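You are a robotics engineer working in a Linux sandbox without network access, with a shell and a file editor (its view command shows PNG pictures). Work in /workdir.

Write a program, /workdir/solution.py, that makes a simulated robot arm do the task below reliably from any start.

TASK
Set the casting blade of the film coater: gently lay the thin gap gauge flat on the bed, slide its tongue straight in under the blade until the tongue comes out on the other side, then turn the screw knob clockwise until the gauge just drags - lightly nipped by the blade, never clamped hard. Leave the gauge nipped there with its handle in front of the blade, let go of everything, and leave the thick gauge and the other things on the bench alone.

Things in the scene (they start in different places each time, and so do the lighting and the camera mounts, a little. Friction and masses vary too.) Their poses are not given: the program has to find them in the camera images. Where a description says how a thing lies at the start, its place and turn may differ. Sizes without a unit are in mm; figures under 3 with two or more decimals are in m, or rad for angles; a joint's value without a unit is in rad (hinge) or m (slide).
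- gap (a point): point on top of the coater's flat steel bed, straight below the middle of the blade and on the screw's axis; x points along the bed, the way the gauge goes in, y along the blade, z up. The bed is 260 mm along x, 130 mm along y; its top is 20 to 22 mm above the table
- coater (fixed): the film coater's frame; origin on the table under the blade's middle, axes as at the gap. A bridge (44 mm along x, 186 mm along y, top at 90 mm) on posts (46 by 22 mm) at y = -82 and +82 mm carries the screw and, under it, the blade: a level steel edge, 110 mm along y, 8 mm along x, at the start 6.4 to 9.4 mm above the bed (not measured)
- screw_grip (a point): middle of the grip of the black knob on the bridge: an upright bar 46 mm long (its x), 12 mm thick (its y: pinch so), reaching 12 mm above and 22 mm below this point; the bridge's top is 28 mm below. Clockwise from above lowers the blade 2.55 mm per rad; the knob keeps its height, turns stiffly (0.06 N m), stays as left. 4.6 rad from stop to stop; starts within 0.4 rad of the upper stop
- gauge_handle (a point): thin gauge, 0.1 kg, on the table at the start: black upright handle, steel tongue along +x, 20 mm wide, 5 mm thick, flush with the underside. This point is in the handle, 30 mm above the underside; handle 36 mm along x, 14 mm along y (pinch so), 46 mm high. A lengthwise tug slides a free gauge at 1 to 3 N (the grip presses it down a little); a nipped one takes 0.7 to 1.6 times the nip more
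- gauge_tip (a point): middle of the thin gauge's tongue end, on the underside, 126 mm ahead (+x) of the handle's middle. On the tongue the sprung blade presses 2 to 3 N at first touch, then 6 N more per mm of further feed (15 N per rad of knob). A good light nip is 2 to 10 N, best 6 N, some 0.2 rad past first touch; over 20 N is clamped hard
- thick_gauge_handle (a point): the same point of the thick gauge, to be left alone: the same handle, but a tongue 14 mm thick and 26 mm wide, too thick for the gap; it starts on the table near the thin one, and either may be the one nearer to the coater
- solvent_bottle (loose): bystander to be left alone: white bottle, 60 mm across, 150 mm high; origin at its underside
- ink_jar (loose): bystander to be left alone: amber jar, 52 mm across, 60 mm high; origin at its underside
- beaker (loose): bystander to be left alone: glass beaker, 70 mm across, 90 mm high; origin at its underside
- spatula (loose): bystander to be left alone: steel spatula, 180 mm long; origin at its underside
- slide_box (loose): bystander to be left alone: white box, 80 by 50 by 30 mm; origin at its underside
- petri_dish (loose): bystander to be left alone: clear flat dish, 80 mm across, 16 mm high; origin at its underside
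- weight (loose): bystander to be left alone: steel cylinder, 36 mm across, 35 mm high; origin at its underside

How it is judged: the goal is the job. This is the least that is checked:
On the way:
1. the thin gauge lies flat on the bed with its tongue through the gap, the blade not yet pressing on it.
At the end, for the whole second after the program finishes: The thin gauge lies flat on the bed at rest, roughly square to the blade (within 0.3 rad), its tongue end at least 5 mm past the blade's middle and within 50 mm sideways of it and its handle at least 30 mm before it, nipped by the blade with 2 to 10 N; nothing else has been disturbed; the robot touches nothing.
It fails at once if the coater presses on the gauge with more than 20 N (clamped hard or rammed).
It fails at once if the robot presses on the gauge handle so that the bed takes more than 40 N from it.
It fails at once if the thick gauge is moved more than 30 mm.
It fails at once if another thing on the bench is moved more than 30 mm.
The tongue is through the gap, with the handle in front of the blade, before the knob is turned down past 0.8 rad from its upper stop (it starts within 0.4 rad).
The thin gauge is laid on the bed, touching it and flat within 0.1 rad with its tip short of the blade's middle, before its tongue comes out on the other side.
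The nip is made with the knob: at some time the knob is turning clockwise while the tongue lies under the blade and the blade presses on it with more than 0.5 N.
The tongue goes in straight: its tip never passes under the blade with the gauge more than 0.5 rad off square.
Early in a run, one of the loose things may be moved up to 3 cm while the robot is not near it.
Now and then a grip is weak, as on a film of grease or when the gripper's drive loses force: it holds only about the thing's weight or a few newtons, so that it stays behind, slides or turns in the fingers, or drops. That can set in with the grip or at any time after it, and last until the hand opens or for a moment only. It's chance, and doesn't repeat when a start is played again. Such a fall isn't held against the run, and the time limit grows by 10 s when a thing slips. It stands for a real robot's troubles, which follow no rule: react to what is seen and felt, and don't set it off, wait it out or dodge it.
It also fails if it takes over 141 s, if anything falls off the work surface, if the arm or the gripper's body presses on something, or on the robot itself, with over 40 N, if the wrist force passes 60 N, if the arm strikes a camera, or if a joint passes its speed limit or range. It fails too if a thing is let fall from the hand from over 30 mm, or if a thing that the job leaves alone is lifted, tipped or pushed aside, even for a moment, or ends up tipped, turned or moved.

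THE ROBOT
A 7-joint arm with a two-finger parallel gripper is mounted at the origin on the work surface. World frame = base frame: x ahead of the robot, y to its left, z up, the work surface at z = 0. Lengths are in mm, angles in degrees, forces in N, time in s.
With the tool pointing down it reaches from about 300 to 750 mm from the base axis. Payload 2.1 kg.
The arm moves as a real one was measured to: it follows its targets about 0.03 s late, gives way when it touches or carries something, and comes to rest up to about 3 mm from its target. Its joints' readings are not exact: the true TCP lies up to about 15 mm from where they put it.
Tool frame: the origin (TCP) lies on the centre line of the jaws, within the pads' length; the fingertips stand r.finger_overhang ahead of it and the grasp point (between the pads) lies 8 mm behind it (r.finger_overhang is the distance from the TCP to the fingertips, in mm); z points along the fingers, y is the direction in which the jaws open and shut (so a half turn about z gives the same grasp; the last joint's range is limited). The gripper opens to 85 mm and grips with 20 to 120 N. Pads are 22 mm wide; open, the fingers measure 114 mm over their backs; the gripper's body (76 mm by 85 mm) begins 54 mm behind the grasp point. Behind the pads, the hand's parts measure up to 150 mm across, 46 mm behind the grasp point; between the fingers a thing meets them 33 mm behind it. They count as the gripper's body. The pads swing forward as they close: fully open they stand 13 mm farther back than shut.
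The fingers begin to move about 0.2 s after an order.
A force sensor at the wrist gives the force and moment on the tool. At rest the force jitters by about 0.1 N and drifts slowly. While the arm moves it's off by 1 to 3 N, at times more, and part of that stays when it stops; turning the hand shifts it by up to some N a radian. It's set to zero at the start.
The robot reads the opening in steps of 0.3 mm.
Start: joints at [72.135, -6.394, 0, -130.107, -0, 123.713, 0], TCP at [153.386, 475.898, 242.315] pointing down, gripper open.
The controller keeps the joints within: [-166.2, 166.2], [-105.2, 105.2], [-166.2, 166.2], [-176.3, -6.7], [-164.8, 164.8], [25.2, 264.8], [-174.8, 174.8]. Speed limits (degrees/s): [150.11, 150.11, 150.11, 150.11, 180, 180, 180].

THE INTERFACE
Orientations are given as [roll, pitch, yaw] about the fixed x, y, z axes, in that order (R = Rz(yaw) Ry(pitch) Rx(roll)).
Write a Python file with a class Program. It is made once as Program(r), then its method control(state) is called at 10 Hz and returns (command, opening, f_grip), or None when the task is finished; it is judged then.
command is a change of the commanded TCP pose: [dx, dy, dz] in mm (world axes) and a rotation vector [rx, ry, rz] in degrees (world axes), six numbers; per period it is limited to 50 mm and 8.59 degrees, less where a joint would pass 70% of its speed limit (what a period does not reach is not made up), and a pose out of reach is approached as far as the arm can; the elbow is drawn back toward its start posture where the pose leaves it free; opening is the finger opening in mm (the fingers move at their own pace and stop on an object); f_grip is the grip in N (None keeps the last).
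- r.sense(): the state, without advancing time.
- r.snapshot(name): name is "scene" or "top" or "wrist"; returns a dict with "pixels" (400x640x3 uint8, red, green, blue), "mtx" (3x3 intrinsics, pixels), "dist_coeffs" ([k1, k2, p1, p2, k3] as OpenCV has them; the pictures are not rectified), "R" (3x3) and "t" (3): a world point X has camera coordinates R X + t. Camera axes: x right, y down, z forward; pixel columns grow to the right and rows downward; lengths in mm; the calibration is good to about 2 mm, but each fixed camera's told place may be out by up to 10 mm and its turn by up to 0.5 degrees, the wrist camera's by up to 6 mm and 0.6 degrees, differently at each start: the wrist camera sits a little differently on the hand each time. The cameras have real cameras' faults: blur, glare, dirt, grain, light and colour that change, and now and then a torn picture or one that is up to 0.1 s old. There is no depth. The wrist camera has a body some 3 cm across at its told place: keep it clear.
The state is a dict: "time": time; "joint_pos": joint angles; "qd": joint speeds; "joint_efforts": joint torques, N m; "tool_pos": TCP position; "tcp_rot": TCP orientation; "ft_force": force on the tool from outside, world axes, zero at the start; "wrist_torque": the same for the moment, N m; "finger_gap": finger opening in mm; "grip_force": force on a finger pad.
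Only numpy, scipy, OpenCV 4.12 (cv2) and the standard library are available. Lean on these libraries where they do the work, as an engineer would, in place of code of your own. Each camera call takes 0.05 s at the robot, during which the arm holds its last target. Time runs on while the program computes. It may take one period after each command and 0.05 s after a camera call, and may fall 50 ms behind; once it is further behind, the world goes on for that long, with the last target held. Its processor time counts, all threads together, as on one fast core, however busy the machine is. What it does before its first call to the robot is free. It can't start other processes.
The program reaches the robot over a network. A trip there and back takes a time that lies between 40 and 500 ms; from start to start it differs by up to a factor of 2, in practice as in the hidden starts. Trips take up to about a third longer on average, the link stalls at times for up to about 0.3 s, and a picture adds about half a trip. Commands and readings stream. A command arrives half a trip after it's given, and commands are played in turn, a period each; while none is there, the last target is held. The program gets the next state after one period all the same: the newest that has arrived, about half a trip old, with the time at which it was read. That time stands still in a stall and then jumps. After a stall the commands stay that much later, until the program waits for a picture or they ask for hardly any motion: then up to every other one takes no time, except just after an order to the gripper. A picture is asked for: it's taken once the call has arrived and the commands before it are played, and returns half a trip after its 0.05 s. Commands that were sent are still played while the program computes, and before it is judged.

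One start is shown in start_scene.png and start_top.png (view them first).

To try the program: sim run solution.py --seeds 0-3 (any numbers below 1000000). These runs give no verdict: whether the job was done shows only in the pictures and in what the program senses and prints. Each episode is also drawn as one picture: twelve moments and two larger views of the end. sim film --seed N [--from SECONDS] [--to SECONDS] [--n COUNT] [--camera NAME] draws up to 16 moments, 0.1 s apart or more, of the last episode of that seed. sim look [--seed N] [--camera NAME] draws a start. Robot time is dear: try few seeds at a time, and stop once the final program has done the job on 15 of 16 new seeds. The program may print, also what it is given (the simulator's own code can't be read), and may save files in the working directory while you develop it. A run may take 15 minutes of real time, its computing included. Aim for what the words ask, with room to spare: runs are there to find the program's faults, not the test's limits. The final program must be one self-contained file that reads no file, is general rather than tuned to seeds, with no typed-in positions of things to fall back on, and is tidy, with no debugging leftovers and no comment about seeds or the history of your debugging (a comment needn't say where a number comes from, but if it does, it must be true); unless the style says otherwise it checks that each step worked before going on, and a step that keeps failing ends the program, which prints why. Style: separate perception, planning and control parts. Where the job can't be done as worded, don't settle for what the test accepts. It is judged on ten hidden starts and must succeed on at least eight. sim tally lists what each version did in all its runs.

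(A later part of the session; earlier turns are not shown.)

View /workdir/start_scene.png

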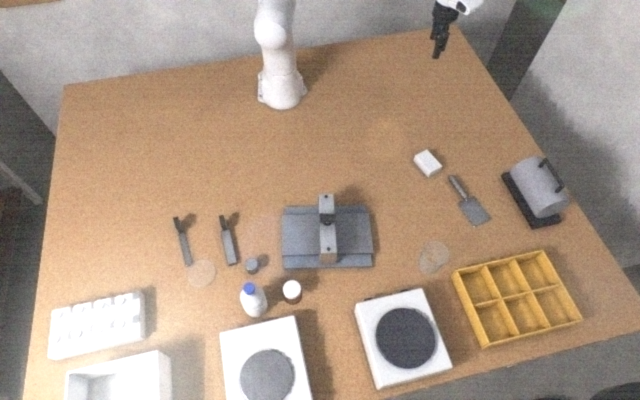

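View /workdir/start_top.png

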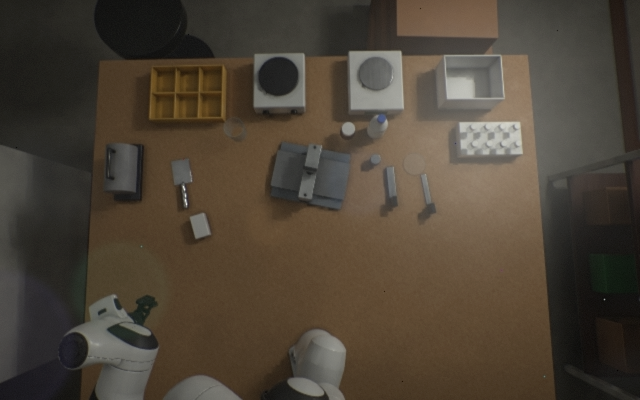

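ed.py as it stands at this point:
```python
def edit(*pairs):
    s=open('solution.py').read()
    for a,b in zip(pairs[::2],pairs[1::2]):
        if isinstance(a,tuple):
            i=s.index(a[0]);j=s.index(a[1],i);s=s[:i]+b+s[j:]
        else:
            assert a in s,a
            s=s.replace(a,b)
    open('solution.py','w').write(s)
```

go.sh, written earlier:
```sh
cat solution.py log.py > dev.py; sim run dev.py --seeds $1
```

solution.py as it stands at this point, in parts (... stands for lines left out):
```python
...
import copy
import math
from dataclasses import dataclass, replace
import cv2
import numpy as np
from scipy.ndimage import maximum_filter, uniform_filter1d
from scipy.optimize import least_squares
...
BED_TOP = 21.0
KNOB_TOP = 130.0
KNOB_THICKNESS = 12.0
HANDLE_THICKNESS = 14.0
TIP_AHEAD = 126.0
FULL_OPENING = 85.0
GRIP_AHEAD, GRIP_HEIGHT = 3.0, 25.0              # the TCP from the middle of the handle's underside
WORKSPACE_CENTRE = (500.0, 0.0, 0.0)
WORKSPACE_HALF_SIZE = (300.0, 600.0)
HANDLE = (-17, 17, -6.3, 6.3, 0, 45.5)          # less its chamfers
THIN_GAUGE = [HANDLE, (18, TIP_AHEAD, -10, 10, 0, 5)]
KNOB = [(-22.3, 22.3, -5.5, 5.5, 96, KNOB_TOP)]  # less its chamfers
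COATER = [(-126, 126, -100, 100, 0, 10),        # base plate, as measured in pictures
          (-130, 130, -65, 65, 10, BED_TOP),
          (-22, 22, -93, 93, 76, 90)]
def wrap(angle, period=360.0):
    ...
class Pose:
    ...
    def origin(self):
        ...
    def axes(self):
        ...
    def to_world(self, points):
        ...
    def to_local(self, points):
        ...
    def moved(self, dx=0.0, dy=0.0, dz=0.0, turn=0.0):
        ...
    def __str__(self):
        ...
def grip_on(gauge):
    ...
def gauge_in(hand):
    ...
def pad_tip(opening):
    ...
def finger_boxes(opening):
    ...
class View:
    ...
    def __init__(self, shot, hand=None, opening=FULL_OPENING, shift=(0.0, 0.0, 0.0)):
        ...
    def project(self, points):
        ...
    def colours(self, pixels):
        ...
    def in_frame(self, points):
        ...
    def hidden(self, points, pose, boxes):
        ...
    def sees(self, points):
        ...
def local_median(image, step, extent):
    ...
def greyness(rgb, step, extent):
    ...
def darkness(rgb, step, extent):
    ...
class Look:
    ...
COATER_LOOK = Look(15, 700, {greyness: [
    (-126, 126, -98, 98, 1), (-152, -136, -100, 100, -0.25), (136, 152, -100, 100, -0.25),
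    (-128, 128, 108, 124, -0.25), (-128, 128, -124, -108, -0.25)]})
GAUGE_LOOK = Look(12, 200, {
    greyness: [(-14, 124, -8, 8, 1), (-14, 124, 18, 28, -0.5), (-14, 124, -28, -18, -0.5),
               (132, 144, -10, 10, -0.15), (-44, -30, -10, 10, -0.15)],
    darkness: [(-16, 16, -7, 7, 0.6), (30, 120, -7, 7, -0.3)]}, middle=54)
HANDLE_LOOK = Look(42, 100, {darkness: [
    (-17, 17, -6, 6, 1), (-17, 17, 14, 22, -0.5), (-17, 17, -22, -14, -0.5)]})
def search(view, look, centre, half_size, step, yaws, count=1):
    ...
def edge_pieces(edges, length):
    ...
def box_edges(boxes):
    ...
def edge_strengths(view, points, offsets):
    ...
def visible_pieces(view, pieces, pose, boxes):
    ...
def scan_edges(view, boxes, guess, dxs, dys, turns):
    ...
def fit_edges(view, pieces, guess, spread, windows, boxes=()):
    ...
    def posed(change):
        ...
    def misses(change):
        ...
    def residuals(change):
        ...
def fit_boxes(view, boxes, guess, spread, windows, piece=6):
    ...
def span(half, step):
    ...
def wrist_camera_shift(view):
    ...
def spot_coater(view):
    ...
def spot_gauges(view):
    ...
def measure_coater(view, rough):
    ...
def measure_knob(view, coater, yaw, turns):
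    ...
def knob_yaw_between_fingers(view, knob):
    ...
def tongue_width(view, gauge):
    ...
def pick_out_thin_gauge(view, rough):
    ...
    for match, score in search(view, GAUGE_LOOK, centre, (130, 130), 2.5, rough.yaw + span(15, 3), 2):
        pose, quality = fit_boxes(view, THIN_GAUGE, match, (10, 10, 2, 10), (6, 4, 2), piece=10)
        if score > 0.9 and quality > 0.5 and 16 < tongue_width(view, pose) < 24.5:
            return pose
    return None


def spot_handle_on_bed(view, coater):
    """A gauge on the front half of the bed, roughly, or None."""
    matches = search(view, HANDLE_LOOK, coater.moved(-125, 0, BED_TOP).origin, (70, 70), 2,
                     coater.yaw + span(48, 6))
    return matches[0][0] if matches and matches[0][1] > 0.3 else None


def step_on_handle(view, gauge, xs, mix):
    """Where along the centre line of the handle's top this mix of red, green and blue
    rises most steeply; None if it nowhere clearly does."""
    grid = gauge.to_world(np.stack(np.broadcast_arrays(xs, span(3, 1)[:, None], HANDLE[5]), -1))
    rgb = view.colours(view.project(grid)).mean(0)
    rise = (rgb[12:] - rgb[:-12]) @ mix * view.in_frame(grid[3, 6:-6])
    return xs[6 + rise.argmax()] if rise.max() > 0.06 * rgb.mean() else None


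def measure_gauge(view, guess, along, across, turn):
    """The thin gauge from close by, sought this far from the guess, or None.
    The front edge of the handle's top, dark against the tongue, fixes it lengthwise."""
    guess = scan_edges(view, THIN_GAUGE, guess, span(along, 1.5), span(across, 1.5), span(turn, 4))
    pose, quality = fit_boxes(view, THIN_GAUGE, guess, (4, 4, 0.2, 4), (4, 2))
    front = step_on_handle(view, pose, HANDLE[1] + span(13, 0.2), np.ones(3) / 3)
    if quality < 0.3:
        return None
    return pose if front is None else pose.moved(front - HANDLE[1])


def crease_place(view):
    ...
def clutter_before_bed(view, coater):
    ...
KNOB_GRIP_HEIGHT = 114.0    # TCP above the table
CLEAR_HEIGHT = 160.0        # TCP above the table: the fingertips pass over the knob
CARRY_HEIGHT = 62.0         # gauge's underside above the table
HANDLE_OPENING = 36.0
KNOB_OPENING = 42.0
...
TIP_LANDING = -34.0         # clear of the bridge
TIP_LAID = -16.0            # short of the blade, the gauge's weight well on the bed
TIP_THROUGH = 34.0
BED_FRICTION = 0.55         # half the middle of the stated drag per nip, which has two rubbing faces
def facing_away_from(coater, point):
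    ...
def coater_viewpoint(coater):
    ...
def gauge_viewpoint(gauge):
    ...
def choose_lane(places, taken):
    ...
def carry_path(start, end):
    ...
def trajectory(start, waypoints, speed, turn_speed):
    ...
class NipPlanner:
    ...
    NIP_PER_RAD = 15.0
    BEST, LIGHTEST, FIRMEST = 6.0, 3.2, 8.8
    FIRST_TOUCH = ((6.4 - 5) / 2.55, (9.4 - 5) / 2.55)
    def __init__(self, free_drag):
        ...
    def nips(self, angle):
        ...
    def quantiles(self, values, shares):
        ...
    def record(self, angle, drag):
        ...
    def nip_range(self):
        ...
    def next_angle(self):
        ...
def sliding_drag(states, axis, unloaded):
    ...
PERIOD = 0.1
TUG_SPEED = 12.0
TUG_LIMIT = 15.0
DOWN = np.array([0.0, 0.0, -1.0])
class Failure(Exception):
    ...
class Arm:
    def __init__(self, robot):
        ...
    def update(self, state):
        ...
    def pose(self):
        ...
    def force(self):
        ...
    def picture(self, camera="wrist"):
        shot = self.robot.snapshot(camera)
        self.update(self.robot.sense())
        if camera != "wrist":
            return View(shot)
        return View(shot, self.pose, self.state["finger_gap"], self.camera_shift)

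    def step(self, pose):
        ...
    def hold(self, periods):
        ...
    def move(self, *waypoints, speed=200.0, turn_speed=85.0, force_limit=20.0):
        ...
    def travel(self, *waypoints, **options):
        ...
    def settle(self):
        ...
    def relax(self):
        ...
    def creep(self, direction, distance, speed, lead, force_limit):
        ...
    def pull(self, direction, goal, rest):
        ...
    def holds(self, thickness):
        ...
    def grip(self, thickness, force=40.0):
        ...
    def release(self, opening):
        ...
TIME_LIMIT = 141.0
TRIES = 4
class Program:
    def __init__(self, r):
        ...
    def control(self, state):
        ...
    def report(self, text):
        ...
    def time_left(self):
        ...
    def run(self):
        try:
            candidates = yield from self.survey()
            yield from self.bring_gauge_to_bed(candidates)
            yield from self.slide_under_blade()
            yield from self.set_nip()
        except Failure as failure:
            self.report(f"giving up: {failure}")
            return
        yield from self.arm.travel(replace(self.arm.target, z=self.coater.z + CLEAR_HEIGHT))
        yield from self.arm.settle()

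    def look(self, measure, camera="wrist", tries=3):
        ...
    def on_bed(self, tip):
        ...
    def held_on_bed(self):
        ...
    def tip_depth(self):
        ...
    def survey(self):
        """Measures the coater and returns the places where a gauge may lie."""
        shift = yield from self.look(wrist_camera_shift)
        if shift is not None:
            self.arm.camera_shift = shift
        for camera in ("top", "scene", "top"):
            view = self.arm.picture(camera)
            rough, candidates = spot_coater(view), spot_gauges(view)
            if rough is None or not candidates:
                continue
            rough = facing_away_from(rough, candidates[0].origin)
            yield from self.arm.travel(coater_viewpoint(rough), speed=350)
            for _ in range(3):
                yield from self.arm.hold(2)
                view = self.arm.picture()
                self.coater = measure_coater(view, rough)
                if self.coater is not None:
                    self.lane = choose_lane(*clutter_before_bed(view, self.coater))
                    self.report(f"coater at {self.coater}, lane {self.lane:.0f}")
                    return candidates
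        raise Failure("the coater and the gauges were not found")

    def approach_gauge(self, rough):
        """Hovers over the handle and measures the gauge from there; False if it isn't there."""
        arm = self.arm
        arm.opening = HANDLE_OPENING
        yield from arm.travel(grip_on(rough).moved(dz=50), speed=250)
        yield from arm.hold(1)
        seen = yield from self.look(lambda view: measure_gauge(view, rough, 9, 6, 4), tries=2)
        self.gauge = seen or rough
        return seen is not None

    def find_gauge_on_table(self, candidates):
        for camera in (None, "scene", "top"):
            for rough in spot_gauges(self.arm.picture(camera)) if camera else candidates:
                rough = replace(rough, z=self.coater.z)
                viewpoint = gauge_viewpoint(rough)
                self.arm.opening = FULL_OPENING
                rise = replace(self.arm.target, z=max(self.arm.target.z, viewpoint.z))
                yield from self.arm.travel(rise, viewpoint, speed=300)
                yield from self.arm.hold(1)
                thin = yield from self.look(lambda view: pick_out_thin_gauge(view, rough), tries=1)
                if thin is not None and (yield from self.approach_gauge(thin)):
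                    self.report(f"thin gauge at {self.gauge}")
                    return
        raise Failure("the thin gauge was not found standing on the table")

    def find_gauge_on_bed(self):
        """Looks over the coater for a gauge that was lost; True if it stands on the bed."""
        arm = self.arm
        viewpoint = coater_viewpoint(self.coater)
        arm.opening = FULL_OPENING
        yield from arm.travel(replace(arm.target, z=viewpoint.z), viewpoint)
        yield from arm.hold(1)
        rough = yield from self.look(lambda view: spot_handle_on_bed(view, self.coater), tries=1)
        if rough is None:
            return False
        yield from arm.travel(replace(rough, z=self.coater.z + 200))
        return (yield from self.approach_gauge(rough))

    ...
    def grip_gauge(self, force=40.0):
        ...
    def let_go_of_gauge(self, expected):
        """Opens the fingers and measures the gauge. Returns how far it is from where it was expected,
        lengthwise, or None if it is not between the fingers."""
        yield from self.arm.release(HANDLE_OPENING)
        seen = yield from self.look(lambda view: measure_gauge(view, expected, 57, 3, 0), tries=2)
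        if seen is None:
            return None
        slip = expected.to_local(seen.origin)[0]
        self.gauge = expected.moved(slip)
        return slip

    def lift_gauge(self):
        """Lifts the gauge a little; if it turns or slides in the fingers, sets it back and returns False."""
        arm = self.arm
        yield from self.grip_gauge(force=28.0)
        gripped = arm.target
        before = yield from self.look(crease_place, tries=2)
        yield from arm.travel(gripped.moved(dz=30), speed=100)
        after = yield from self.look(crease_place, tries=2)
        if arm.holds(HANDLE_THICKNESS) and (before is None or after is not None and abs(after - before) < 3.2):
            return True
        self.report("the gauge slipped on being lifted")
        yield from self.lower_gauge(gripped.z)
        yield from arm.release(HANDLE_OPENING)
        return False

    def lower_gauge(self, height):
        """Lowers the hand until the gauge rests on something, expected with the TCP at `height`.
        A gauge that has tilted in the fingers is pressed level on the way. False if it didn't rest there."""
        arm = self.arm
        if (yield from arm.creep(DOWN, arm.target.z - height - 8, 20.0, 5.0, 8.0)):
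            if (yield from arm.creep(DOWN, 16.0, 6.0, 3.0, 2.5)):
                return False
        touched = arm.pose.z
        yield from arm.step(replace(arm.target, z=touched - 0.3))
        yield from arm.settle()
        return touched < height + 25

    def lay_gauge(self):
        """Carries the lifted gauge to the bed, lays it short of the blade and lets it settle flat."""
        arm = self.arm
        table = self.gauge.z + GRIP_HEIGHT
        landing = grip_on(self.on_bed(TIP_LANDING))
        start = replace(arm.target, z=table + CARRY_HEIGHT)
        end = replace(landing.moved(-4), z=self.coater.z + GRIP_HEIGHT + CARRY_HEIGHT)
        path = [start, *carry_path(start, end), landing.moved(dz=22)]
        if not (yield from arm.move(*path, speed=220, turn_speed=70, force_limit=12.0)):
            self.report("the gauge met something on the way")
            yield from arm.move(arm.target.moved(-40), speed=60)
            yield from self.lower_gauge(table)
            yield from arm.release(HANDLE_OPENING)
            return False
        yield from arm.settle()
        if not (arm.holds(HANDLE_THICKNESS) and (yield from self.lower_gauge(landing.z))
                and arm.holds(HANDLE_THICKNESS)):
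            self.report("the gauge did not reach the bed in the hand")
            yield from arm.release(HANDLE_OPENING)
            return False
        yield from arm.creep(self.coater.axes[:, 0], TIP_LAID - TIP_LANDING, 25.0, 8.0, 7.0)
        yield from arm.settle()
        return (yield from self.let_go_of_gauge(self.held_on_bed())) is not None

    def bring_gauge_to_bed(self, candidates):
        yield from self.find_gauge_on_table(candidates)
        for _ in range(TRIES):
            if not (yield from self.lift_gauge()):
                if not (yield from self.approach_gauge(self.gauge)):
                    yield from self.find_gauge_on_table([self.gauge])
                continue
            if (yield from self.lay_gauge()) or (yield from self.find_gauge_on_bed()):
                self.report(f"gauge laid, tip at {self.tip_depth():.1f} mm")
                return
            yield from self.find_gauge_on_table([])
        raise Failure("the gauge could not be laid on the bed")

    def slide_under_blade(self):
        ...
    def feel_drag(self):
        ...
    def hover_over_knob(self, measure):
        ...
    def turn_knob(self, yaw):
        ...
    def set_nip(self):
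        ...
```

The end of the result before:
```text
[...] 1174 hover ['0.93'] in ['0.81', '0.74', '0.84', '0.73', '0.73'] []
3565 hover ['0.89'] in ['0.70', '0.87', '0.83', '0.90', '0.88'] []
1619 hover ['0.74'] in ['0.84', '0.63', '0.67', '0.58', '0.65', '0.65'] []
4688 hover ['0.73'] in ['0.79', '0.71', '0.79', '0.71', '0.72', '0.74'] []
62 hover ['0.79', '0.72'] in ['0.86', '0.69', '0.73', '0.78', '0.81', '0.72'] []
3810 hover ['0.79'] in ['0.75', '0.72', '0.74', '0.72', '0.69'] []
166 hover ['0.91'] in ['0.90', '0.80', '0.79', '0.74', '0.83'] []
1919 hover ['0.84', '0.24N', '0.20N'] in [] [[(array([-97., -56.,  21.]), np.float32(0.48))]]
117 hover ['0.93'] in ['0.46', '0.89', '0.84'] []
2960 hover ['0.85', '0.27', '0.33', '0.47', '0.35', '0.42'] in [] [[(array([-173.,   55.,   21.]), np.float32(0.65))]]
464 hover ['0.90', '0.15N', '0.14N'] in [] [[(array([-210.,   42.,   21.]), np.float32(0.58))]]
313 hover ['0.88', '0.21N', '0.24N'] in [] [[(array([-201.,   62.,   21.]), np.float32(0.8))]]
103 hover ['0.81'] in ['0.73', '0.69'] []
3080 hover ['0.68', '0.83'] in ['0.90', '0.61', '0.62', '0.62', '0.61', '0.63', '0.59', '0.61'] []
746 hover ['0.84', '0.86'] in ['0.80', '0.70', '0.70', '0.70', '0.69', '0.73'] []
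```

```bash
cd /workdir; python3 - <<'E'
from ed import edit
edit("def measure_gauge(view, guess, along, across, turn):","def measure_gauge(view, guess, along, across, turn, least_quality):",
"""    front = step_on_handle(view, pose, HANDLE[1] + span(13, 0.2), np.ones(3) / 3)
    if quality < 0.3:
        return None
""","""    if quality < least_quality:
        return None
    front = step_on_handle(view, pose, HANDLE[1] + span(13, 0.2), np.ones(3) / 3)
""",
"rough, 9, 6, 4)","rough, 9, 6, 4, 0.5)","expected, 57, 3, 0)","expected, 57, 3, 0, 0.38)",
("def spot_handle_on_bed","def step_on_handle"),'''def spot_handle_on_bed(view, coater):
    """A gauge standing on the front half of the bed, roughly, or None."""
    centre = coater.moved(-125, 0, BED_TOP).origin
    for pose, score in search(view, HANDLE_LOOK, centre, (70, 70), 2, coater.yaw + span(48, 6), 3):
        x, y, _ = coater.to_local(pose.origin)
        if score > 0.3 and -170 < x < -60 and abs(y) < 50:
            return pose
    return None


''',
"""        return View(shot, self.pose,""","""        if np.linalg.norm(self.pose.origin - self.target.origin) > 6 or abs(wrap(self.pose.yaw - self.target.yaw)) > 3:
            self.target = self.pose     # the controller has cut some commands short
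        return View(shot, self.pose,""",
("        yield from self.lower_gauge(gripped.z)","    def lower_gauge"),'''        yield from self.set_down(gripped.z)
        return False

    def set_down(self, height):
        if self.arm.holds(HANDLE_THICKNESS):
            yield from self.lower_gauge(height)
        yield from self.arm.release(HANDLE_OPENING)

''',
"""            yield from self.lower_gauge(table)
            yield from arm.release(HANDLE_OPENING)
""","""            yield from self.set_down(table)
""",
"""        if arm.holds(HANDLE_THICKNESS) and (before is None or after is not None and abs(after - before) < 3.2):
""","""        in_place = before is None or (after is not None and abs(after - before) < 3.2)
        if in_place and arm.holds(HANDLE_THICKNESS) and arm.state["grip_force"] > 0.5 * arm.grip_force:
""",
'"the gauge slipped on being lifted"','"the grip did not hold the lifted gauge firmly"',
"""            candidates = yield from self.survey()
            yield from self.bring_gauge_to_bed(candidates)
""","""            overview, candidates = yield from self.survey()
            yield from self.find_gauge_on_table(candidates)
            self.coater = facing_away_from(self.coater, self.gauge.origin)
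            self.lane = choose_lane(*clutter_before_bed(overview, self.coater))
            yield from self.bring_gauge_to_bed()
""",
"def bring_gauge_to_bed(self, candidates):\n        yield from self.find_gauge_on_table(candidates)\n","def bring_gauge_to_bed(self):\n",
"            rough = facing_away_from(rough, candidates[0].origin)\n","",
"""                    self.lane = choose_lane(*clutter_before_bed(view, self.coater))
                    self.report(f"coater at {self.coater}, lane {self.lane:.0f}")
                    return candidates""","""                    self.report(f"coater at {self.coater}")
                    return view, candidates""",
"Measures the coater and returns the places where a gauge may lie.","Measures the coater; returns its picture and the places where a gauge may lie.",
"if rough is None or not candidates:","if rough is None:",
'"the coater and the gauges were not found"','"the coater was not found"',
'"the thin gauge was not found standing on the table"','"the thin gauge was not found standing upright; one that has fallen over can\'t be used"',
"coater_viewpoint(self.coater)\n        arm.opening = FULL_OPENING\n        yield from arm.travel(replace(arm.target, z=viewpoint.z), viewpoint)","coater_viewpoint(self.coater)\n        arm.opening = FULL_OPENING\n        yield from arm.travel(replace(arm.target, z=viewpoint.z), viewpoint, turn_speed=70)",
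"yield from self.arm.travel(rise, viewpoint, speed=300)","yield from self.arm.travel(rise, viewpoint, speed=300, turn_speed=70)",
)
E
cat solution.py; awk 'length>120' solution.py
```

```bash
cd /workdir; sh go.sh 18-23
```

```text
"""Sets the film coater's blade with the thin gap gauge.

The gauge is laid on the bed and slid under the blade. Then the knob is turned in steps too small
to overshoot a light nip, and after each step the gauge is tugged to feel how much it drags.

Parts: geometry, perception (pictures to poses), planning (paths and knob angles),
control (arm and fingers), and the task that strings them together.
"""
import copy
import math
from dataclasses import dataclass, replace

import cv2
import numpy as np
from scipy.ndimage import maximum_filter, uniform_filter1d
from scipy.optimize import least_squares

cv2.setNumThreads(1)

# ----------------------------------------------------------------------------
# Geometry: mm and degrees; a box is (x0, x1, y0, y1, z0, z1)
# ----------------------------------------------------------------------------

BED_TOP = 21.0
KNOB_TOP = 130.0
KNOB_THICKNESS = 12.0
HANDLE_THICKNESS = 14.0
TIP_AHEAD = 126.0
FULL_OPENING = 85.0
GRIP_AHEAD, GRIP_HEIGHT = 3.0, 25.0              # the TCP from the middle of the handle's underside
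WORKSPACE_CENTRE = (500.0, 0.0, 0.0)
WORKSPACE_HALF_SIZE = (300.0, 600.0)

HANDLE = (-17, 17, -6.3, 6.3, 0, 45.5)          # less its chamfers
THIN_GAUGE = [HANDLE, (18, TIP_AHEAD, -10, 10, 0, 5)]
KNOB = [(-22.3, 22.3, -5.5, 5.5, 96, KNOB_TOP)]  # less its chamfers
COATER = [(-126, 126, -100, 100, 0, 10),        # base plate, as measured in pictures
          (-130, 130, -65, 65, 10, BED_TOP),
          (-22, 22, -93, 93, 76, 90)]


def wrap(angle, period=360.0):
    return (angle + period / 2) % period - period / 2


@dataclass(frozen=True)
class Pose:
    """An upright frame."""
    x: float
    y: float
    z: float
    yaw: float

    @property
    def origin(self):
        return np.array([self.x, self.y, self.z])

    @property
    def axes(self):
        c, s = math.cos(math.radians(self.yaw)), math.sin(math.radians(self.yaw))
        return np.array([[c, -s, 0], [s, c, 0], [0, 0, 1]])

    def to_world(self, points):
        return np.asarray(points, float) @ self.axes.T + self.origin

    def to_local(self, points):
        return (np.asarray(points, float) - self.origin) @ self.axes

    def moved(self, dx=0.0, dy=0.0, dz=0.0, turn=0.0):
        """This frame, shifted along its own axes and then turned."""
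        return Pose(*self.to_world([dx, dy, dz]), self.yaw + turn)

    def __str__(self):
        return f"({self.x:.1f}, {self.y:.1f}, {self.z:.1f}; {self.yaw:.1f} deg)"


def grip_on(gauge):
    return gauge.moved(GRIP_AHEAD, 0, GRIP_HEIGHT)


def gauge_in(hand):
    return hand.moved(-GRIP_AHEAD, 0, -GRIP_HEIGHT)


def pad_tip(opening):
    """Height of the fingertips above the TCP: the pads swing forward as they close."""
    return -11.0 + 13.0 * (opening / FULL_OPENING) ** 2.5


def finger_boxes(opening):
    """Generous bounds on what the fingers hide from the wrist camera, in the upright frame at the TCP."""
    tip, half = pad_tip(opening), opening / 2
    return [(-15, 15, half - 2, half + 18, tip - 3, 60), (-15, 15, -half - 18, 2 - half, tip - 3, 60),
            (-22, 22, half - 8, 75, tip + 32, 90), (-22, 22, -75, 8 - half, tip + 32, 90)]


# ----------------------------------------------------------------------------
# Perception
# ----------------------------------------------------------------------------

class View:
    """A picture with its calibration; for the wrist camera also where the hand was."""

    def __init__(self, shot, hand=None, opening=FULL_OPENING, shift=(0.0, 0.0, 0.0)):
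        self.mtx = np.asarray(shot["mtx"], float)
        self.dist = np.asarray(shot["dist_coeffs"], float)
        self.rot = np.asarray(shot["R"], float)
        self.trans = np.asarray(shot["t"], float) + shift
        self.centre = -self.rot.T @ self.trans
        self.rgb = cv2.GaussianBlur(shot["pixels"].astype(np.float32), (0, 0), 1.0)
        self.hand, self.opening = hand, opening

    def project(self, points):
        cam = np.asarray(points) @ self.rot.T + self.trans
        x, y = (np.clip(cam[..., i] / np.maximum(cam[..., 2], 1), -1.2, 1.2) for i in (0, 1))
        k1, k2, p1, p2, k3 = self.dist
        r2 = x * x + y * y
        radial = 1 + r2 * (k1 + r2 * (k2 + r2 * k3))
        u = x * radial + 2 * p1 * x * y + p2 * (r2 + 2 * x * x)
        v = y * radial + 2 * p2 * x * y + p1 * (r2 + 2 * y * y)
        return np.stack([u, v], -1) * self.mtx.diagonal()[:2] + self.mtx[:2, 2]

    def colours(self, pixels):
        """The colours at a two-dimensional array of pixel positions."""
        return cv2.remap(self.rgb, pixels.astype(np.float32), None, cv2.INTER_LINEAR,
                         borderMode=cv2.BORDER_REPLICATE)

    def in_frame(self, points):
        pixels = self.project(points)
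        return np.all((pixels > 3) & (pixels < np.array(self.rgb.shape[1::-1]) - 4), axis=-1)

    def hidden(self, points, pose, boxes):
        """Which world points lie behind one of the boxes of a thing at this pose."""
        start = pose.to_local(points)
        ray = pose.to_local(self.centre) - start + 1e-9
        hit = np.zeros(start.shape[:-1], bool)
        for box in boxes:
            low = (np.add(box[0::2], 0.1) - start) / ray
            high = (np.add(box[1::2], -0.1) - start) / ray
            enter, leave = np.minimum(low, high).max(-1), np.maximum(low, high).min(-1)
            hit |= (enter < leave) & (leave > 0) & (enter < 1)
        return hit

    def sees(self, points):
        visible = self.in_frame(points)
        if self.hand is not None:
            visible &= ~self.hidden(points, self.hand, finger_boxes(self.opening))
        return visible


def local_median(image, step, extent):
    """Median over a square of about `extent` mm of an image with `step` mm per pixel."""
    scale = min(1.0, 25 * step / extent)
    small = cv2.resize(image, None, fx=scale, fy=scale, interpolation=cv2.INTER_AREA)
    small = cv2.medianBlur(np.clip(small, 0, 255).astype(np.uint8), 25)
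    return cv2.resize(small.astype(np.float32), image.shape[1::-1])


def greyness(rgb, step, extent):
    """1 where the colour is as neutral as steel, 0 where it is as warm as the table near by."""
    warmth = 500 * (rgb[..., 0] - rgb[..., 2]) / (rgb.sum(-1) + 10)
    table = np.maximum(local_median(warmth, step, extent), 0.3 * np.median(warmth)) + 1
    return np.clip((table - warmth) / (0.7 * table), 0, 1)


def darkness(rgb, step, extent):
    """1 where it is far darker than the surroundings, 0 where it is as bright."""
    level = rgb.max(-1)
    return np.clip(1.6 - 1.6 * level / (local_median(level, step, extent) + 1), 0, 1)


@dataclass(frozen=True)
class Look:
    """How a thing looks from above: per cue, weighted patches (x0, x1, y0, y1, weight)."""
    height: float       # of the plane in which the patches lie
    extent: float       # of the surroundings the cues compare with
    patches: dict
    middle: float = 0.0  # x of the thing's middle, which the search turns about


COATER_LOOK = Look(15, 700, {greyness: [
    (-126, 126, -98, 98, 1), (-152, -136, -100, 100, -0.25), (136, 152, -100, 100, -0.25),
    (-128, 128, 108, 124, -0.25), (-128, 128, -124, -108, -0.25)]})
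GAUGE_LOOK = Look(12, 200, {
    greyness: [(-14, 124, -8, 8, 1), (-14, 124, 18, 28, -0.5), (-14, 124, -28, -18, -0.5),
               (132, 144, -10, 10, -0.15), (-44, -30, -10, 10, -0.15)],
    darkness: [(-16, 16, -7, 7, 0.6), (30, 120, -7, 7, -0.3)]}, middle=54)
HANDLE_LOOK = Look(42, 100, {darkness: [
    (-17, 17, -6, 6, 1), (-17, 17, 14, 22, -0.5), (-17, 17, -22, -14, -0.5)]})


def search(view, look, centre, half_size, step, yaws, count=1):
    """The best (pose, score) matches of a look in a level rectangle around `centre`."""
    xs, ys = (c + np.arange(-h, h + step, step) for c, h in zip(centre, half_size))
    floor = centre[2]
    grid = np.stack(np.broadcast_arrays(xs[None, :], ys[:, None], floor + look.height), -1)
    rgb, seen = view.colours(view.project(grid)), view.sees(grid)
    if seen.mean() < 0.1:
        return []
    rgb[~seen] = np.median(rgb[seen], axis=0)
    cues = {cue: cue(rgb, step, look.extent).astype(np.float32) for cue in look.patches}
    size, side = (len(xs), len(ys)), int(math.hypot(len(xs), len(ys)))
    scores = []
    for yaw in yaws:
        turn = cv2.getRotationMatrix2D((size[0] / 2, size[1] / 2), float(yaw), 1.0)
        turn[:, 2] += (side - np.array(size)) / 2
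        score = 0
        for cue, patches in look.patches.items():
            turned = cv2.warpAffine(cues[cue], turn, (side, side))
            for x0, x1, y0, y1, weight in patches:
                window = (max(1, round((x1 - x0) / step)), max(1, round((y1 - y0) / step)))
                middle = ((side - window[0] % 2) / 2 + ((x0 + x1) / 2 - look.middle) / step,
                          (side - window[1] % 2) / 2 + (y0 + y1) / 2 / step)
                score = score + weight * cv2.getRectSubPix(cv2.blur(turned, window), (side, side), middle)
        scores.append(cv2.warpAffine(score, turn, size, flags=cv2.INTER_LINEAR | cv2.WARP_INVERSE_MAP))
    scores = np.array(scores)
    best = scores.max(0)
    rows, cols = np.nonzero(best == maximum_filter(best, int(50 / step)))
    order = np.argsort(-best[rows, cols])[:count]
    return [(Pose(xs[j], ys[i], floor, yaws[scores[:, i, j].argmax()]).moved(-look.middle), best[i, j])
            for i, j in zip(rows[order], cols[order])]


def edge_pieces(edges, length):
    """Cuts edges (start, end) into pieces of about this length, five points to a piece."""
    pieces = []
    for start, end in np.asarray(edges, float):
        count = max(1, round(np.linalg.norm(end - start) / length))
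        pieces.append(np.linspace(start, end, 5 * count + 2)[1:-1].reshape(count, 5, 3))
    return np.concatenate(pieces)


def box_edges(boxes):
    """The rim of each box's top; of tall boxes also the upright edges and the lower rear one."""
    edges = []
    for x0, x1, y0, y1, z0, z1 in boxes:
        corners = [(x0, y0), (x1, y0), (x1, y1), (x0, y1)]
        edges += [[(*a, z1), (*b, z1)] for a, b in zip(corners, corners[1:] + corners[:1])]
        if z1 - z0 > 30:
            edges += [[(*a, z0 + 8), (*a, z1)] for a in corners] + [[(x0, y0, z0), (x0, y1, z0)]]
    return edges


def edge_strengths(view, points, offsets):
    """Colour contrast across pieces of edge (n, 5, 3), at these pixel offsets (in half pixels' steps)
    along their normals. Also returns the pieces' middles and normals in the picture."""
    pixels = view.project(points)
    along = pixels[:, -1] - pixels[:, 0]
    normal = along[:, ::-1] * [1, -1] / (np.linalg.norm(along, axis=1, keepdims=True) + 1e-9)
    reach = np.r_[offsets[0] - 1, offsets[0] - 0.5, offsets, offsets[-1] + 0.5, offsets[-1] + 1]
    probes = pixels[:, :, None] + reach[:, None] * normal[:, None, None]
    profile = view.colours(probes.reshape(len(pixels), -1, 2)).reshape(len(pixels), 5, -1, 3).mean(1)
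    rise = (profile[:, 4:] - profile[:, :-4]) / (profile.mean(1, keepdims=True) + 25)
    return np.linalg.norm(rise, axis=-1) + 2 * np.abs(rise[..., 0] - rise[..., 2]), pixels[:, 2], normal


def visible_pieces(view, pieces, pose, boxes):
    points = pose.to_world(pieces)
    return pieces[(view.sees(points) & ~view.hidden(points, pose, boxes)).all(1)]


def scan_edges(view, boxes, guess, dxs, dys, turns):
    """The pose on a grid around the guess whose edges have the most contrast."""
    all_pieces = edge_pieces(box_edges(boxes), 7)
    shifts = np.array([(dx, dy, 0) for dx in dxs for dy in dys]) @ guess.axes.T
    best = (-1.0, guess)
    for turn in turns:
        pose = guess.moved(turn=turn)
        pieces = visible_pieces(view, all_pieces, pose, boxes)
        if len(pieces):
            points = (pose.to_world(pieces) + shifts[:, None, None]).reshape(-1, 5, 3)
            strength = edge_strengths(view, points, np.zeros(1))[0][:, 0] * view.in_frame(points[:, 2])
            scores = np.tanh(strength / 0.25).reshape(len(shifts), -1).mean(1)
            if scores.max() > best[0]:
                best = (scores.max(), Pose(*(pose.origin + shifts[scores.argmax()]), pose.yaw))
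    return best[1]


def fit_edges(view, pieces, guess, spread, windows, boxes=()):
    """Moves a model's edges onto the picture's, seeking them within ever smaller windows (pixels).
    `spread` is how far x, y, z and yaw of the guess may be out.
    Returns the pose and the share of the visible edges that were found."""
    def posed(change):
        return Pose(*(guess.origin + change[:3]), guess.yaw + change[3])

    def misses(change):
        return ((view.project(posed(change).to_world(used[:, 2])) - found) * normal).sum(1)

    def residuals(change):
        miss, scale = misses(change), window / 2.5
        robust = np.sign(miss) * scale * np.sqrt(np.log1p((miss / scale) ** 2))
        return np.r_[weight * robust, 2 * change / spread]

    fitted = np.zeros(4)
    for window in windows:
        used = visible_pieces(view, pieces, posed(fitted), boxes)
        if len(used) < 6:
            return guess, 0.0
        offsets = np.arange(-window - 2, window + 2.1, 0.5)
        strength, middle, normal = edge_strengths(view, posed(fitted).to_world(used), offsets)
        peaks = strength * (strength == maximum_filter(strength, (1, 3)))
        peaks[:, [0, -1]] = 0
        pick = (peaks * np.exp(-0.5 * (offsets / window) ** 2)).argmax(1)
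        weight = np.clip((peaks[np.arange(len(pick)), pick] - 0.03) / 0.09, 0, 1)
        found = middle + offsets[pick, None] * normal
        fitted = least_squares(residuals, fitted, method="lm", max_nfev=30).x
    return posed(fitted), float(np.mean(weight * (np.abs(misses(fitted)) < 2)))


def fit_boxes(view, boxes, guess, spread, windows, piece=6):
    return fit_edges(view, edge_pieces(box_edges(boxes), piece), guess, spread, windows, boxes)


def span(half, step):
    return np.arange(-half, half + step / 2, step)


def wrist_camera_shift(view):
    """The correction to the wrist camera's told place that puts the open pads where they are seen."""
    tip, half = pad_tip(view.opening), view.opening / 2
    edges = [edge for y in (-half, half)
             for edge in ([(-9, y, tip), (9, y, tip)], [(11, y, tip + 2), (11, y, tip + 24)])]
    hand, unmasked = view.hand, copy.copy(view)
    unmasked.hand = None
    seen, quality = fit_edges(unmasked, edge_pieces(edges, 4), hand, (16, 16, 16, 0.01), (24, 12, 6, 3))
    shift = view.rot @ (seen.origin - hand.origin)
    return shift if quality > 0.7 and np.linalg.norm(shift) < 11 else None


def spot_coater(view):
    """The coater in a fixed camera's picture, roughly and up to a half turn, or None."""
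    pose, score = search(view, COATER_LOOK, WORKSPACE_CENTRE, WORKSPACE_HALF_SIZE, 8, np.arange(0, 180, 6))[0]
    return pose if score > 0.55 else None


def spot_gauges(view):
    """Things within reach that look like a gauge in a fixed camera's picture, the likeliest first."""
    matches = search(view, GAUGE_LOOK, WORKSPACE_CENTRE, WORKSPACE_HALF_SIZE, 5, np.arange(0, 360, 8), 8)
< truncated lines 339-680 >
...er_gap"] < opening - 12:
            if self.state["time"] > since + 4:
                raise Failure("the fingers do not open")
            yield from self.hold(1)
        yield from self.hold(1)


# ----------------------------------------------------------------------------
# The task
# ----------------------------------------------------------------------------

TIME_LIMIT = 141.0
TRIES = 4


class Program:
    def __init__(self, r):
        self.arm = Arm(r)
        self.coater = self.knob = self.gauge = None
        self.lane = 0.0
        self.steps = self.run()

    def control(self, state):
        self.arm.update(state)
        return next(self.steps, None)

    def report(self, text):
        print(f"{self.arm.state['time']:6.1f} s  {text}")

    def time_left(self):
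        return TIME_LIMIT - self.arm.state["time"]

    def run(self):
        try:
            overview, candidates = yield from self.survey()
            yield from self.find_gauge_on_table(candidates)
            self.coater = facing_away_from(self.coater, self.gauge.origin)
            self.lane = choose_lane(*clutter_before_bed(overview, self.coater))
            yield from self.bring_gauge_to_bed()
            yield from self.slide_under_blade()
            yield from self.set_nip()
        except Failure as failure:
            self.report(f"giving up: {failure}")
            return
        yield from self.arm.travel(replace(self.arm.target, z=self.coater.z + CLEAR_HEIGHT))
        yield from self.arm.settle()

    def look(self, measure, camera="wrist", tries=3):
        """The first result of `measure` in a few fresh pictures, or None."""
        for _ in range(tries):
            yield from self.arm.hold(1)
            result = measure(self.arm.picture(camera))
            if result is not None:
                return result
        return None

    def on_bed(self, tip):
        """The gauge lying in its lane with its tip this far past the blade's middle."""
        return self.coater.moved(tip - TIP_AHEAD, self.lane, BED_TOP)

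    def held_on_bed(self):
        """Where on the bed the gauge is if it has kept its place in the fingers."""
        return self.on_bed(self.coater.to_local(gauge_in(self.arm.pose).origin)[0] + TIP_AHEAD)

    def tip_depth(self):
        return self.coater.to_local(self.gauge.moved(TIP_AHEAD).origin)[0]

    # Finding things

    def survey(self):
        """Measures the coater; returns its picture and the places where a gauge may lie."""
        shift = yield from self.look(wrist_camera_shift)
        if shift is not None:
            self.arm.camera_shift = shift
        for camera in ("top", "scene", "top"):
            view = self.arm.picture(camera)
            rough, candidates = spot_coater(view), spot_gauges(view)
            if rough is None:
                continue
            yield from self.arm.travel(coater_viewpoint(rough), speed=350)
            for _ in range(3):
                yield from self.arm.hold(2)
                view = self.arm.picture()
                self.coater = measure_coater(view, rough)
                if self.coater is not None:
                    self.report(f"coater at {self.coater}")
                    return view, candidates
        raise Failure("the coater was not found")

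    def approach_gauge(self, rough):
        """Hovers over the handle and measures the gauge from there; False if it isn't there."""
        arm = self.arm
        arm.opening = HANDLE_OPENING
        yield from arm.travel(grip_on(rough).moved(dz=50), speed=250)
        yield from arm.hold(1)
        seen = yield from self.look(lambda view: measure_gauge(view, rough, 9, 6, 4, 0.5), tries=2)
        self.gauge = seen or rough
        return seen is not None

    def find_gauge_on_table(self, candidates):
        for camera in (None, "scene", "top"):
            for rough in spot_gauges(self.arm.picture(camera)) if camera else candidates:
                rough = replace(rough, z=self.coater.z)
                viewpoint = gauge_viewpoint(rough)
                self.arm.opening = FULL_OPENING
                rise = replace(self.arm.target, z=max(self.arm.target.z, viewpoint.z))
                yield from self.arm.travel(rise, viewpoint, speed=300, turn_speed=70)
                yield from self.arm.hold(1)
                thin = yield from self.look(lambda view: pick_out_thin_gauge(view, rough), tries=1)
                if thin is not None and (yield from self.approach_gauge(thin)):
                    self.report(f"thin gauge at {self.gauge}")
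                    return
        raise Failure("the thin gauge was not found standing upright; one that has fallen over can't be used")

    def find_gauge_on_bed(self):
        """Looks over the coater for a gauge that was lost; True if it stands on the bed."""
        arm = self.arm
        viewpoint = coater_viewpoint(self.coater)
        arm.opening = FULL_OPENING
        yield from arm.travel(replace(arm.target, z=viewpoint.z), viewpoint, turn_speed=70)
        yield from arm.hold(1)
        rough = yield from self.look(lambda view: spot_handle_on_bed(view, self.coater), tries=1)
        if rough is None:
            return False
        yield from arm.travel(replace(rough, z=self.coater.z + 200))
        return (yield from self.approach_gauge(rough))

    # Handling the gauge

    def grip_gauge(self, force=40.0):
        arm = self.arm
        for _ in range(TRIES):
            yield from arm.travel(grip_on(self.gauge), speed=150)
            if (yield from arm.grip(HANDLE_THICKNESS, force)):
                return
            self.report("missed the handle")
            yield from arm.release(HANDLE_OPENING)
            yield from arm.travel(arm.target.moved(dz=50))
            if not (yield from self.approach_gauge(self.gauge)):
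                break
        raise Failure("the gauge's handle could not be gripped")

    def let_go_of_gauge(self, expected):
        """Opens the fingers and measures the gauge. Returns how far it is from where it was expected,
        lengthwise, or None if it is not between the fingers."""
        yield from self.arm.release(HANDLE_OPENING)
        seen = yield from self.look(lambda view: measure_gauge(view, expected, 57, 3, 0, 0.38), tries=2)
        if seen is None:
            return None
        slip = expected.to_local(seen.origin)[0]
        self.gauge = expected.moved(slip)
        return slip

    def lift_gauge(self):
        """Lifts the gauge a little; if it turns or slides in the fingers, sets it back and returns False."""
        arm = self.arm
        yield from self.grip_gauge(force=28.0)
        gripped = arm.target
        before = yield from self.look(crease_place, tries=2)
        yield from arm.travel(gripped.moved(dz=30), speed=100)
        after = yield from self.look(crease_place, tries=2)
        in_place = before is None or (after is not None and abs(after - before) < 3.2)
        if in_place and arm.holds(HANDLE_THICKNESS) and arm.state["grip_force"] > 0.5 * arm.grip_force:
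            return True
        self.report("the grip did not hold the lifted gauge firmly")
        yield from self.set_down(gripped.z)
        return False

    def set_down(self, height):
        if self.arm.holds(HANDLE_THICKNESS):
            yield from self.lower_gauge(height)
        yield from self.arm.release(HANDLE_OPENING)

    def lower_gauge(self, height):
        """Lowers the hand until the gauge rests on something, expected with the TCP at `height`.
        A gauge that has tilted in the fingers is pressed level on the way. False if it didn't rest there."""
        arm = self.arm
        if (yield from arm.creep(DOWN, arm.target.z - height - 8, 20.0, 5.0, 8.0)):
            if (yield from arm.creep(DOWN, 16.0, 6.0, 3.0, 2.5)):
                return False
        touched = arm.pose.z
        yield from arm.step(replace(arm.target, z=touched - 0.3))
        yield from arm.settle()
        return touched < height + 25

    def lay_gauge(self):
        """Carries the lifted gauge to the bed, lays it short of the blade and lets it settle flat."""
        arm = self.arm
        table = self.gauge.z + GRIP_HEIGHT
        landing = grip_on(self.on_bed(TIP_LANDING))
        start = replace(arm.target, z=table + CARRY_HEIGHT)
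        end = replace(landing.moved(-4), z=self.coater.z + GRIP_HEIGHT + CARRY_HEIGHT)
        path = [start, *carry_path(start, end), landing.moved(dz=22)]
        if not (yield from arm.move(*path, speed=220, turn_speed=70, force_limit=12.0)):
            self.report("the gauge met something on the way")
            yield from arm.move(arm.target.moved(-40), speed=60)
            yield from self.set_down(table)
            return False
        yield from arm.settle()
        if not (arm.holds(HANDLE_THICKNESS) and (yield from self.lower_gauge(landing.z))
                and arm.holds(HANDLE_THICKNESS)):
            self.report("the gauge did not reach the bed in the hand")
            yield from arm.release(HANDLE_OPENING)
            return False
        yield from arm.creep(self.coater.axes[:, 0], TIP_LAID - TIP_LANDING, 25.0, 8.0, 7.0)
        yield from arm.settle()
        return (yield from self.let_go_of_gauge(self.held_on_bed())) is not None

    def bring_gauge_to_bed(self):
        for _ in range(TRIES):
            if not (yield from self.lift_gauge()):
                if not (yield from self.approach_gauge(self.gauge)):
                    yield from self.find_gauge_on_table([self.gauge])
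                continue
            if (yield from self.lay_gauge()) or (yield from self.find_gauge_on_bed()):
                self.report(f"gauge laid, tip at {self.tip_depth():.1f} mm")
                return
            yield from self.find_gauge_on_table([])
        raise Failure("the gauge could not be laid on the bed")

    def slide_under_blade(self):
        arm = self.arm
        for _ in range(TRIES):
            yield from self.grip_gauge()
            depth = self.tip_depth()
            square = grip_on(self.on_bed(depth))
            yield from arm.move(square, speed=40, turn_speed=20, force_limit=8.0)
            axis = self.coater.axes[:, 0]
            if not (yield from arm.creep(axis, TIP_THROUGH - depth, 25.0, 8.0, 6.0)):
                self.report("the tongue is blocked")
                yield from arm.move(grip_on(self.on_bed(TIP_LAID)), speed=40)
            yield from arm.settle()
            if (yield from self.let_go_of_gauge(self.held_on_bed())) is None \
                    and not (yield from self.find_gauge_on_bed()):
                raise Failure("the gauge was lost while sliding it in")
            self.report(f"tip at {self.tip_depth():.1f} mm")
            if self.tip_depth() > TIP_THROUGH - 10:
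                return
        raise Failure("the tongue does not go under the blade")

    def feel_drag(self):
        """Tugs the gauge both ways and returns its drag. The tug ends off its start,
        so that a gauge that stayed behind in a weak grip shows in the picture."""
        arm = self.arm
        for _ in range(TRIES):
            yield from self.grip_gauge()
            way = self.coater.axes[:, 0] * (1 if self.tip_depth() < TIP_THROUGH else -1)
            start, rest, first = arm.pose.origin, arm.force, len(arm.trace) - 1
            yield from arm.pull(-way, start - 2 * way, rest)
            yield from arm.pull(way, start + 2 * way, rest)
            yield from arm.settle()
            strokes = arm.trace[first:]
            expected = self.gauge.moved((arm.pose.origin - start) @ self.gauge.axes[:, 0])
            yield from arm.relax()
            slip = yield from self.let_go_of_gauge(expected)
            if slip is None:
                raise Failure("the gauge is not seen between the fingers")
            drag = sliding_drag(strokes, way, arm.force)
            self.report(f"drag {drag:.1f} N, slip {slip:.1f} mm, tip at {self.tip_depth():.1f} mm")
            if abs(slip) < 2.5:
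                return drag
        raise Failure("the gauge keeps slipping in the fingers")

    # Setting the blade

    def hover_over_knob(self, measure):
        arm = self.arm
        knob = self.knob or self.coater
        rise = replace(arm.target, z=self.coater.z + CLEAR_HEIGHT)
        arm.opening = KNOB_OPENING
        yield from arm.travel(rise, knob.moved(dz=CLEAR_HEIGHT + 5))
        if measure:
            yield from arm.hold(1)
            self.knob = yield from self.look(lambda view: measure_knob(view, self.coater, knob.yaw, span(88, 4)))
            if self.knob is None:
                raise Failure("the knob was not found")
            yield from arm.travel(self.knob.moved(dz=CLEAR_HEIGHT - 10))

    def turn_knob(self, yaw):
        """From above the knob, turns it to this yaw and checks that it followed the hand."""
        arm = self.arm
        for _ in range(TRIES):
            yield from arm.travel(self.knob.moved(dz=KNOB_GRIP_HEIGHT), speed=100)
            firm = yield from arm.grip(KNOB_THICKNESS)
            if firm:
                yield from arm.move(replace(arm.target, yaw=yaw), turn_speed=40)
                yield from arm.settle()
                firm = arm.holds(KNOB_THICKNESS)
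            self.knob = replace(self.knob, yaw=arm.pose.yaw)
            yield from arm.release(KNOB_OPENING)
            seen = yield from self.look(lambda view: knob_yaw_between_fingers(view, self.knob), tries=1)
            if firm and abs(wrap(self.knob.yaw - yaw)) < 3 and (seen is None or abs(seen - self.knob.yaw) < 8):
                return
            self.report("the knob did not follow the hand")
            yield from self.hover_over_knob(measure=True)
        raise Failure("the knob could not be turned")

    def set_nip(self):
        planner = NipPlanner((yield from self.feel_drag()))
        start_yaw = None
        while (angle := planner.next_angle()) is not None:
            if self.time_left() < 13 or angle > 2.6:
                raise Failure("no light nip was reached in the time and the travel there is")
            yield from self.hover_over_knob(measure=start_yaw is None)
            if start_yaw is None:
                start_yaw = self.knob.yaw
            yield from self.turn_knob(start_yaw - math.degrees(angle))
            angle += math.radians(wrap(start_yaw - math.degrees(angle) - self.knob.yaw))
            self.report(f"knob turned to {angle:.2f} rad")
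            if self.time_left() < 16:
                self.report("no time is left to feel this last setting")
                return
            above = replace(grip_on(self.gauge), z=self.coater.z + CLEAR_HEIGHT)
            yield from self.arm.travel(self.knob.moved(dz=CLEAR_HEIGHT + 5), above,
                                       grip_on(self.gauge).moved(dz=30))
            planner.record(angle, (yield from self.feel_drag()))
            self.report("nip likely {:.1f} to {:.1f} N".format(*planner.nip_range()[::2]))
```

```text
seed 18: ran (73.53 s, 0.27 s of it while the program computed)
  peaks (forces smoothed over 0.04 s; joint_speed as a share of its limit): {'wrist_N': 8.84, 'joint_speed': 0.54}
  printed:
       4.2 s  coater at (502.8, 51.5, 3.8; 72.2 deg)
       8.0 s  thin gauge at (416.3, -284.8, 4.2; -5.5 deg)
      21.9 s  gauge laid, tip at -15.4 mm
      28.4 s  tip at -14.1 mm
      35.1 s  tip at 33.5 mm
      40.7 s  drag 0.5 N, slip 0.0 mm, tip at 41.2 mm
      48.1 s  knob turned to 0.97 rad
      55.5 s  drag 0.5 N, slip 0.6 mm, tip at 33.7 mm
      55.5 s  nip likely 0.0 to 0.0 N
      61.7 s  knob turned to 1.42 rad
      70.4 s  drag 6.7 N, slip -0.0 mm, tip at 41.0 mm
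      70.4 s  nip likely 3.4 to 8.8 N
    log 915
seed 19: ran (70.88 s, 0.18 s of it while the program computed)
  peaks (forces smoothed over 0.04 s; joint_speed as a share of its limit): {'wrist_N': 8.59, 'joint_speed': 0.54}
  printed:
       4.2 s  coater at (596.2, 133.0, 6.3; 73.8 deg)
       8.1 s  thin gauge at (537.7, -146.2, 6.6; 3.5 deg)
      22.1 s  gauge laid, tip at -15.7 mm
      29.5 s  tip at 31.1 mm
      35.5 s  drag 1.1 N, slip -0.0 mm, tip at 39.7 mm
      43.4 s  knob turned to 0.97 rad
      52.2 s  drag 5.4 N, slip -0.1 mm, tip at 31.2 mm
      52.2 s  nip likely 2.6 to 7.6 N
      58.2 s  knob turned to 1.04 rad
      67.6 s  drag 6.5 N, slip -0.2 mm, tip at 39.9 mm
      67.6 s  nip likely 3.7 to 8.2 N
    log 2038
seed 20: ran (93.17 s, 0.38 s of it while the program computed)
  peaks (forces smoothed over 0.04 s; joint_speed as a share of its limit): {'wrist_N': 7.48, 'joint_speed': 0.53}
  printed:
       4.7 s  coater at (581.1, 116.8, 5.7; 91.6 deg)
       9.2 s  thin gauge at (534.6, -272.2, 6.0; 0.5 deg)
      25.4 s  gauge laid, tip at -16.7 mm
      33.4 s  tip at 33.6 mm
      40.3 s  drag 0.6 N, slip -0.0 mm, tip at 44.3 mm
      48.8 s  knob turned to 0.97 rad
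      57.2 s  drag 0.5 N, slip 0.0 mm, tip at 35.1 mm
      57.2 s  nip likely 0.0 to 0.0 N
      64.1 s  knob turned to 1.41 rad
      73.3 s  drag 3.5 N, slip 0.3 mm, tip at 26.1 mm
      73.3 s  nip likely 2.3 to 6.0 N
      80.1 s  knob turned to 1.58 rad
      89.8 s  drag 5.6 N, slip -0.6 mm, tip at 34.6 mm
      89.8 s  nip likely 4.8 to 7.9 N
    log 4019
seed 21: ran (68.53 s, 0.41 s of it while the program computed)
  peaks (forces smoothed over 0.04 s; joint_speed as a share of its limit): {'wrist_N': 7.3, 'joint_speed': 0.52}
  printed:
       3.8 s  coater at (546.3, 198.8, 4.8; 75.5 deg)
      10.0 s  thin gauge at (423.5, -474.4, 5.2; 9.1 deg)
      22.8 s  gauge laid, tip at -19.1 mm
      29.6 s  tip at 34.0 mm
      35.2 s  drag 0.8 N, slip 0.1 mm, tip at 41.8 mm
      42.8 s  knob turned to 0.97 rad
      50.7 s  drag 2.5 N, slip 0.4 mm, tip at 34.7 mm
      50.7 s  nip likely 0.0 to 4.8 N
      56.7 s  knob turned to 1.19 rad
      65.4 s  drag 6.5 N, slip 0.2 mm, tip at 26.9 mm
      65.4 s  nip likely 4.4 to 8.1 N
    log 1368
seed 22: ran (72.88 s, 0.36 s of it while the program computed)
  peaks (forces smoothed over 0.04 s; joint_speed as a share of its limit): {'wrist_N': 9.83, 'joint_speed': 0.53}
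  printed:
       4.0 s  coater at (579.0, 20.2, 6.3; 96.7 deg)
       8.0 s  thin gauge at (499.5, -325.0, 6.3; 8.5 deg)
      11.1 s  the grip did not hold the lifted gauge firmly
      30.8 s  gauge laid, tip at -16.4 mm
      36.8 s  tip at 33.8 mm
      41.8 s  drag 0.8 N, slip -0.3 mm, tip at 40.1 mm
      48.9 s  knob turned to 0.97 rad
      56.1 s  drag 3.1 N, slip 0.4 mm, tip at 34.0 mm
      56.1 s  nip likely 0.0 to 5.4 N
      61.6 s  knob turned to 1.16 rad
      69.7 s  drag 7.6 N, slip -0.5 mm, tip at 40.5 mm
      69.7 s  nip likely 5.0 to 8.7 N
    log 227
seed 23: ran (74.64 s, 0.33 s of it while the program computed)
  peaks (forces smoothed over 0.04 s; joint_speed as a share of its limit): {'wrist_N': 8.62, 'joint_speed': 0.52}
  printed:
       3.8 s  coater at (618.0, 177.3, 6.3; 76.1 deg)
       7.8 s  thin gauge at (564.4, -239.9, 6.7; 17.4 deg)
      10.9 s  the grip did not hold the lifted gauge firmly
      30.9 s  gauge laid, tip at -17.8 mm
      36.9 s  tip at 33.8 mm
      42.5 s  drag 0.8 N, slip 0.0 mm, tip at 42.7 mm
      49.8 s  knob turned to 0.97 rad
      56.8 s  drag 0.7 N, slip 0.4 mm, tip at 35.6 mm
      56.8 s  nip likely 0.0 to 0.0 N
      62.9 s  knob turned to 1.41 rad
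      71.6 s  drag 7.2 N, slip 0.0 mm, tip at 28.7 mm
      71.6 s  nip likely 3.5 to 8.8 N
    log 2901
seed 18 drawn, picture: /workdir/pics/film_31_18.png
seed 19 drawn, picture: /workdir/pics/film_31_19.png
seed 20 drawn, picture: /workdir/pics/film_31_20.png
seed 21 drawn, picture: /workdir/pics/film_31_21.png
seed 22 drawn, picture: /workdir/pics/film_31_22.png
seed 23 drawn, picture: /workdir/pics/film_31_23.png
6 run
```

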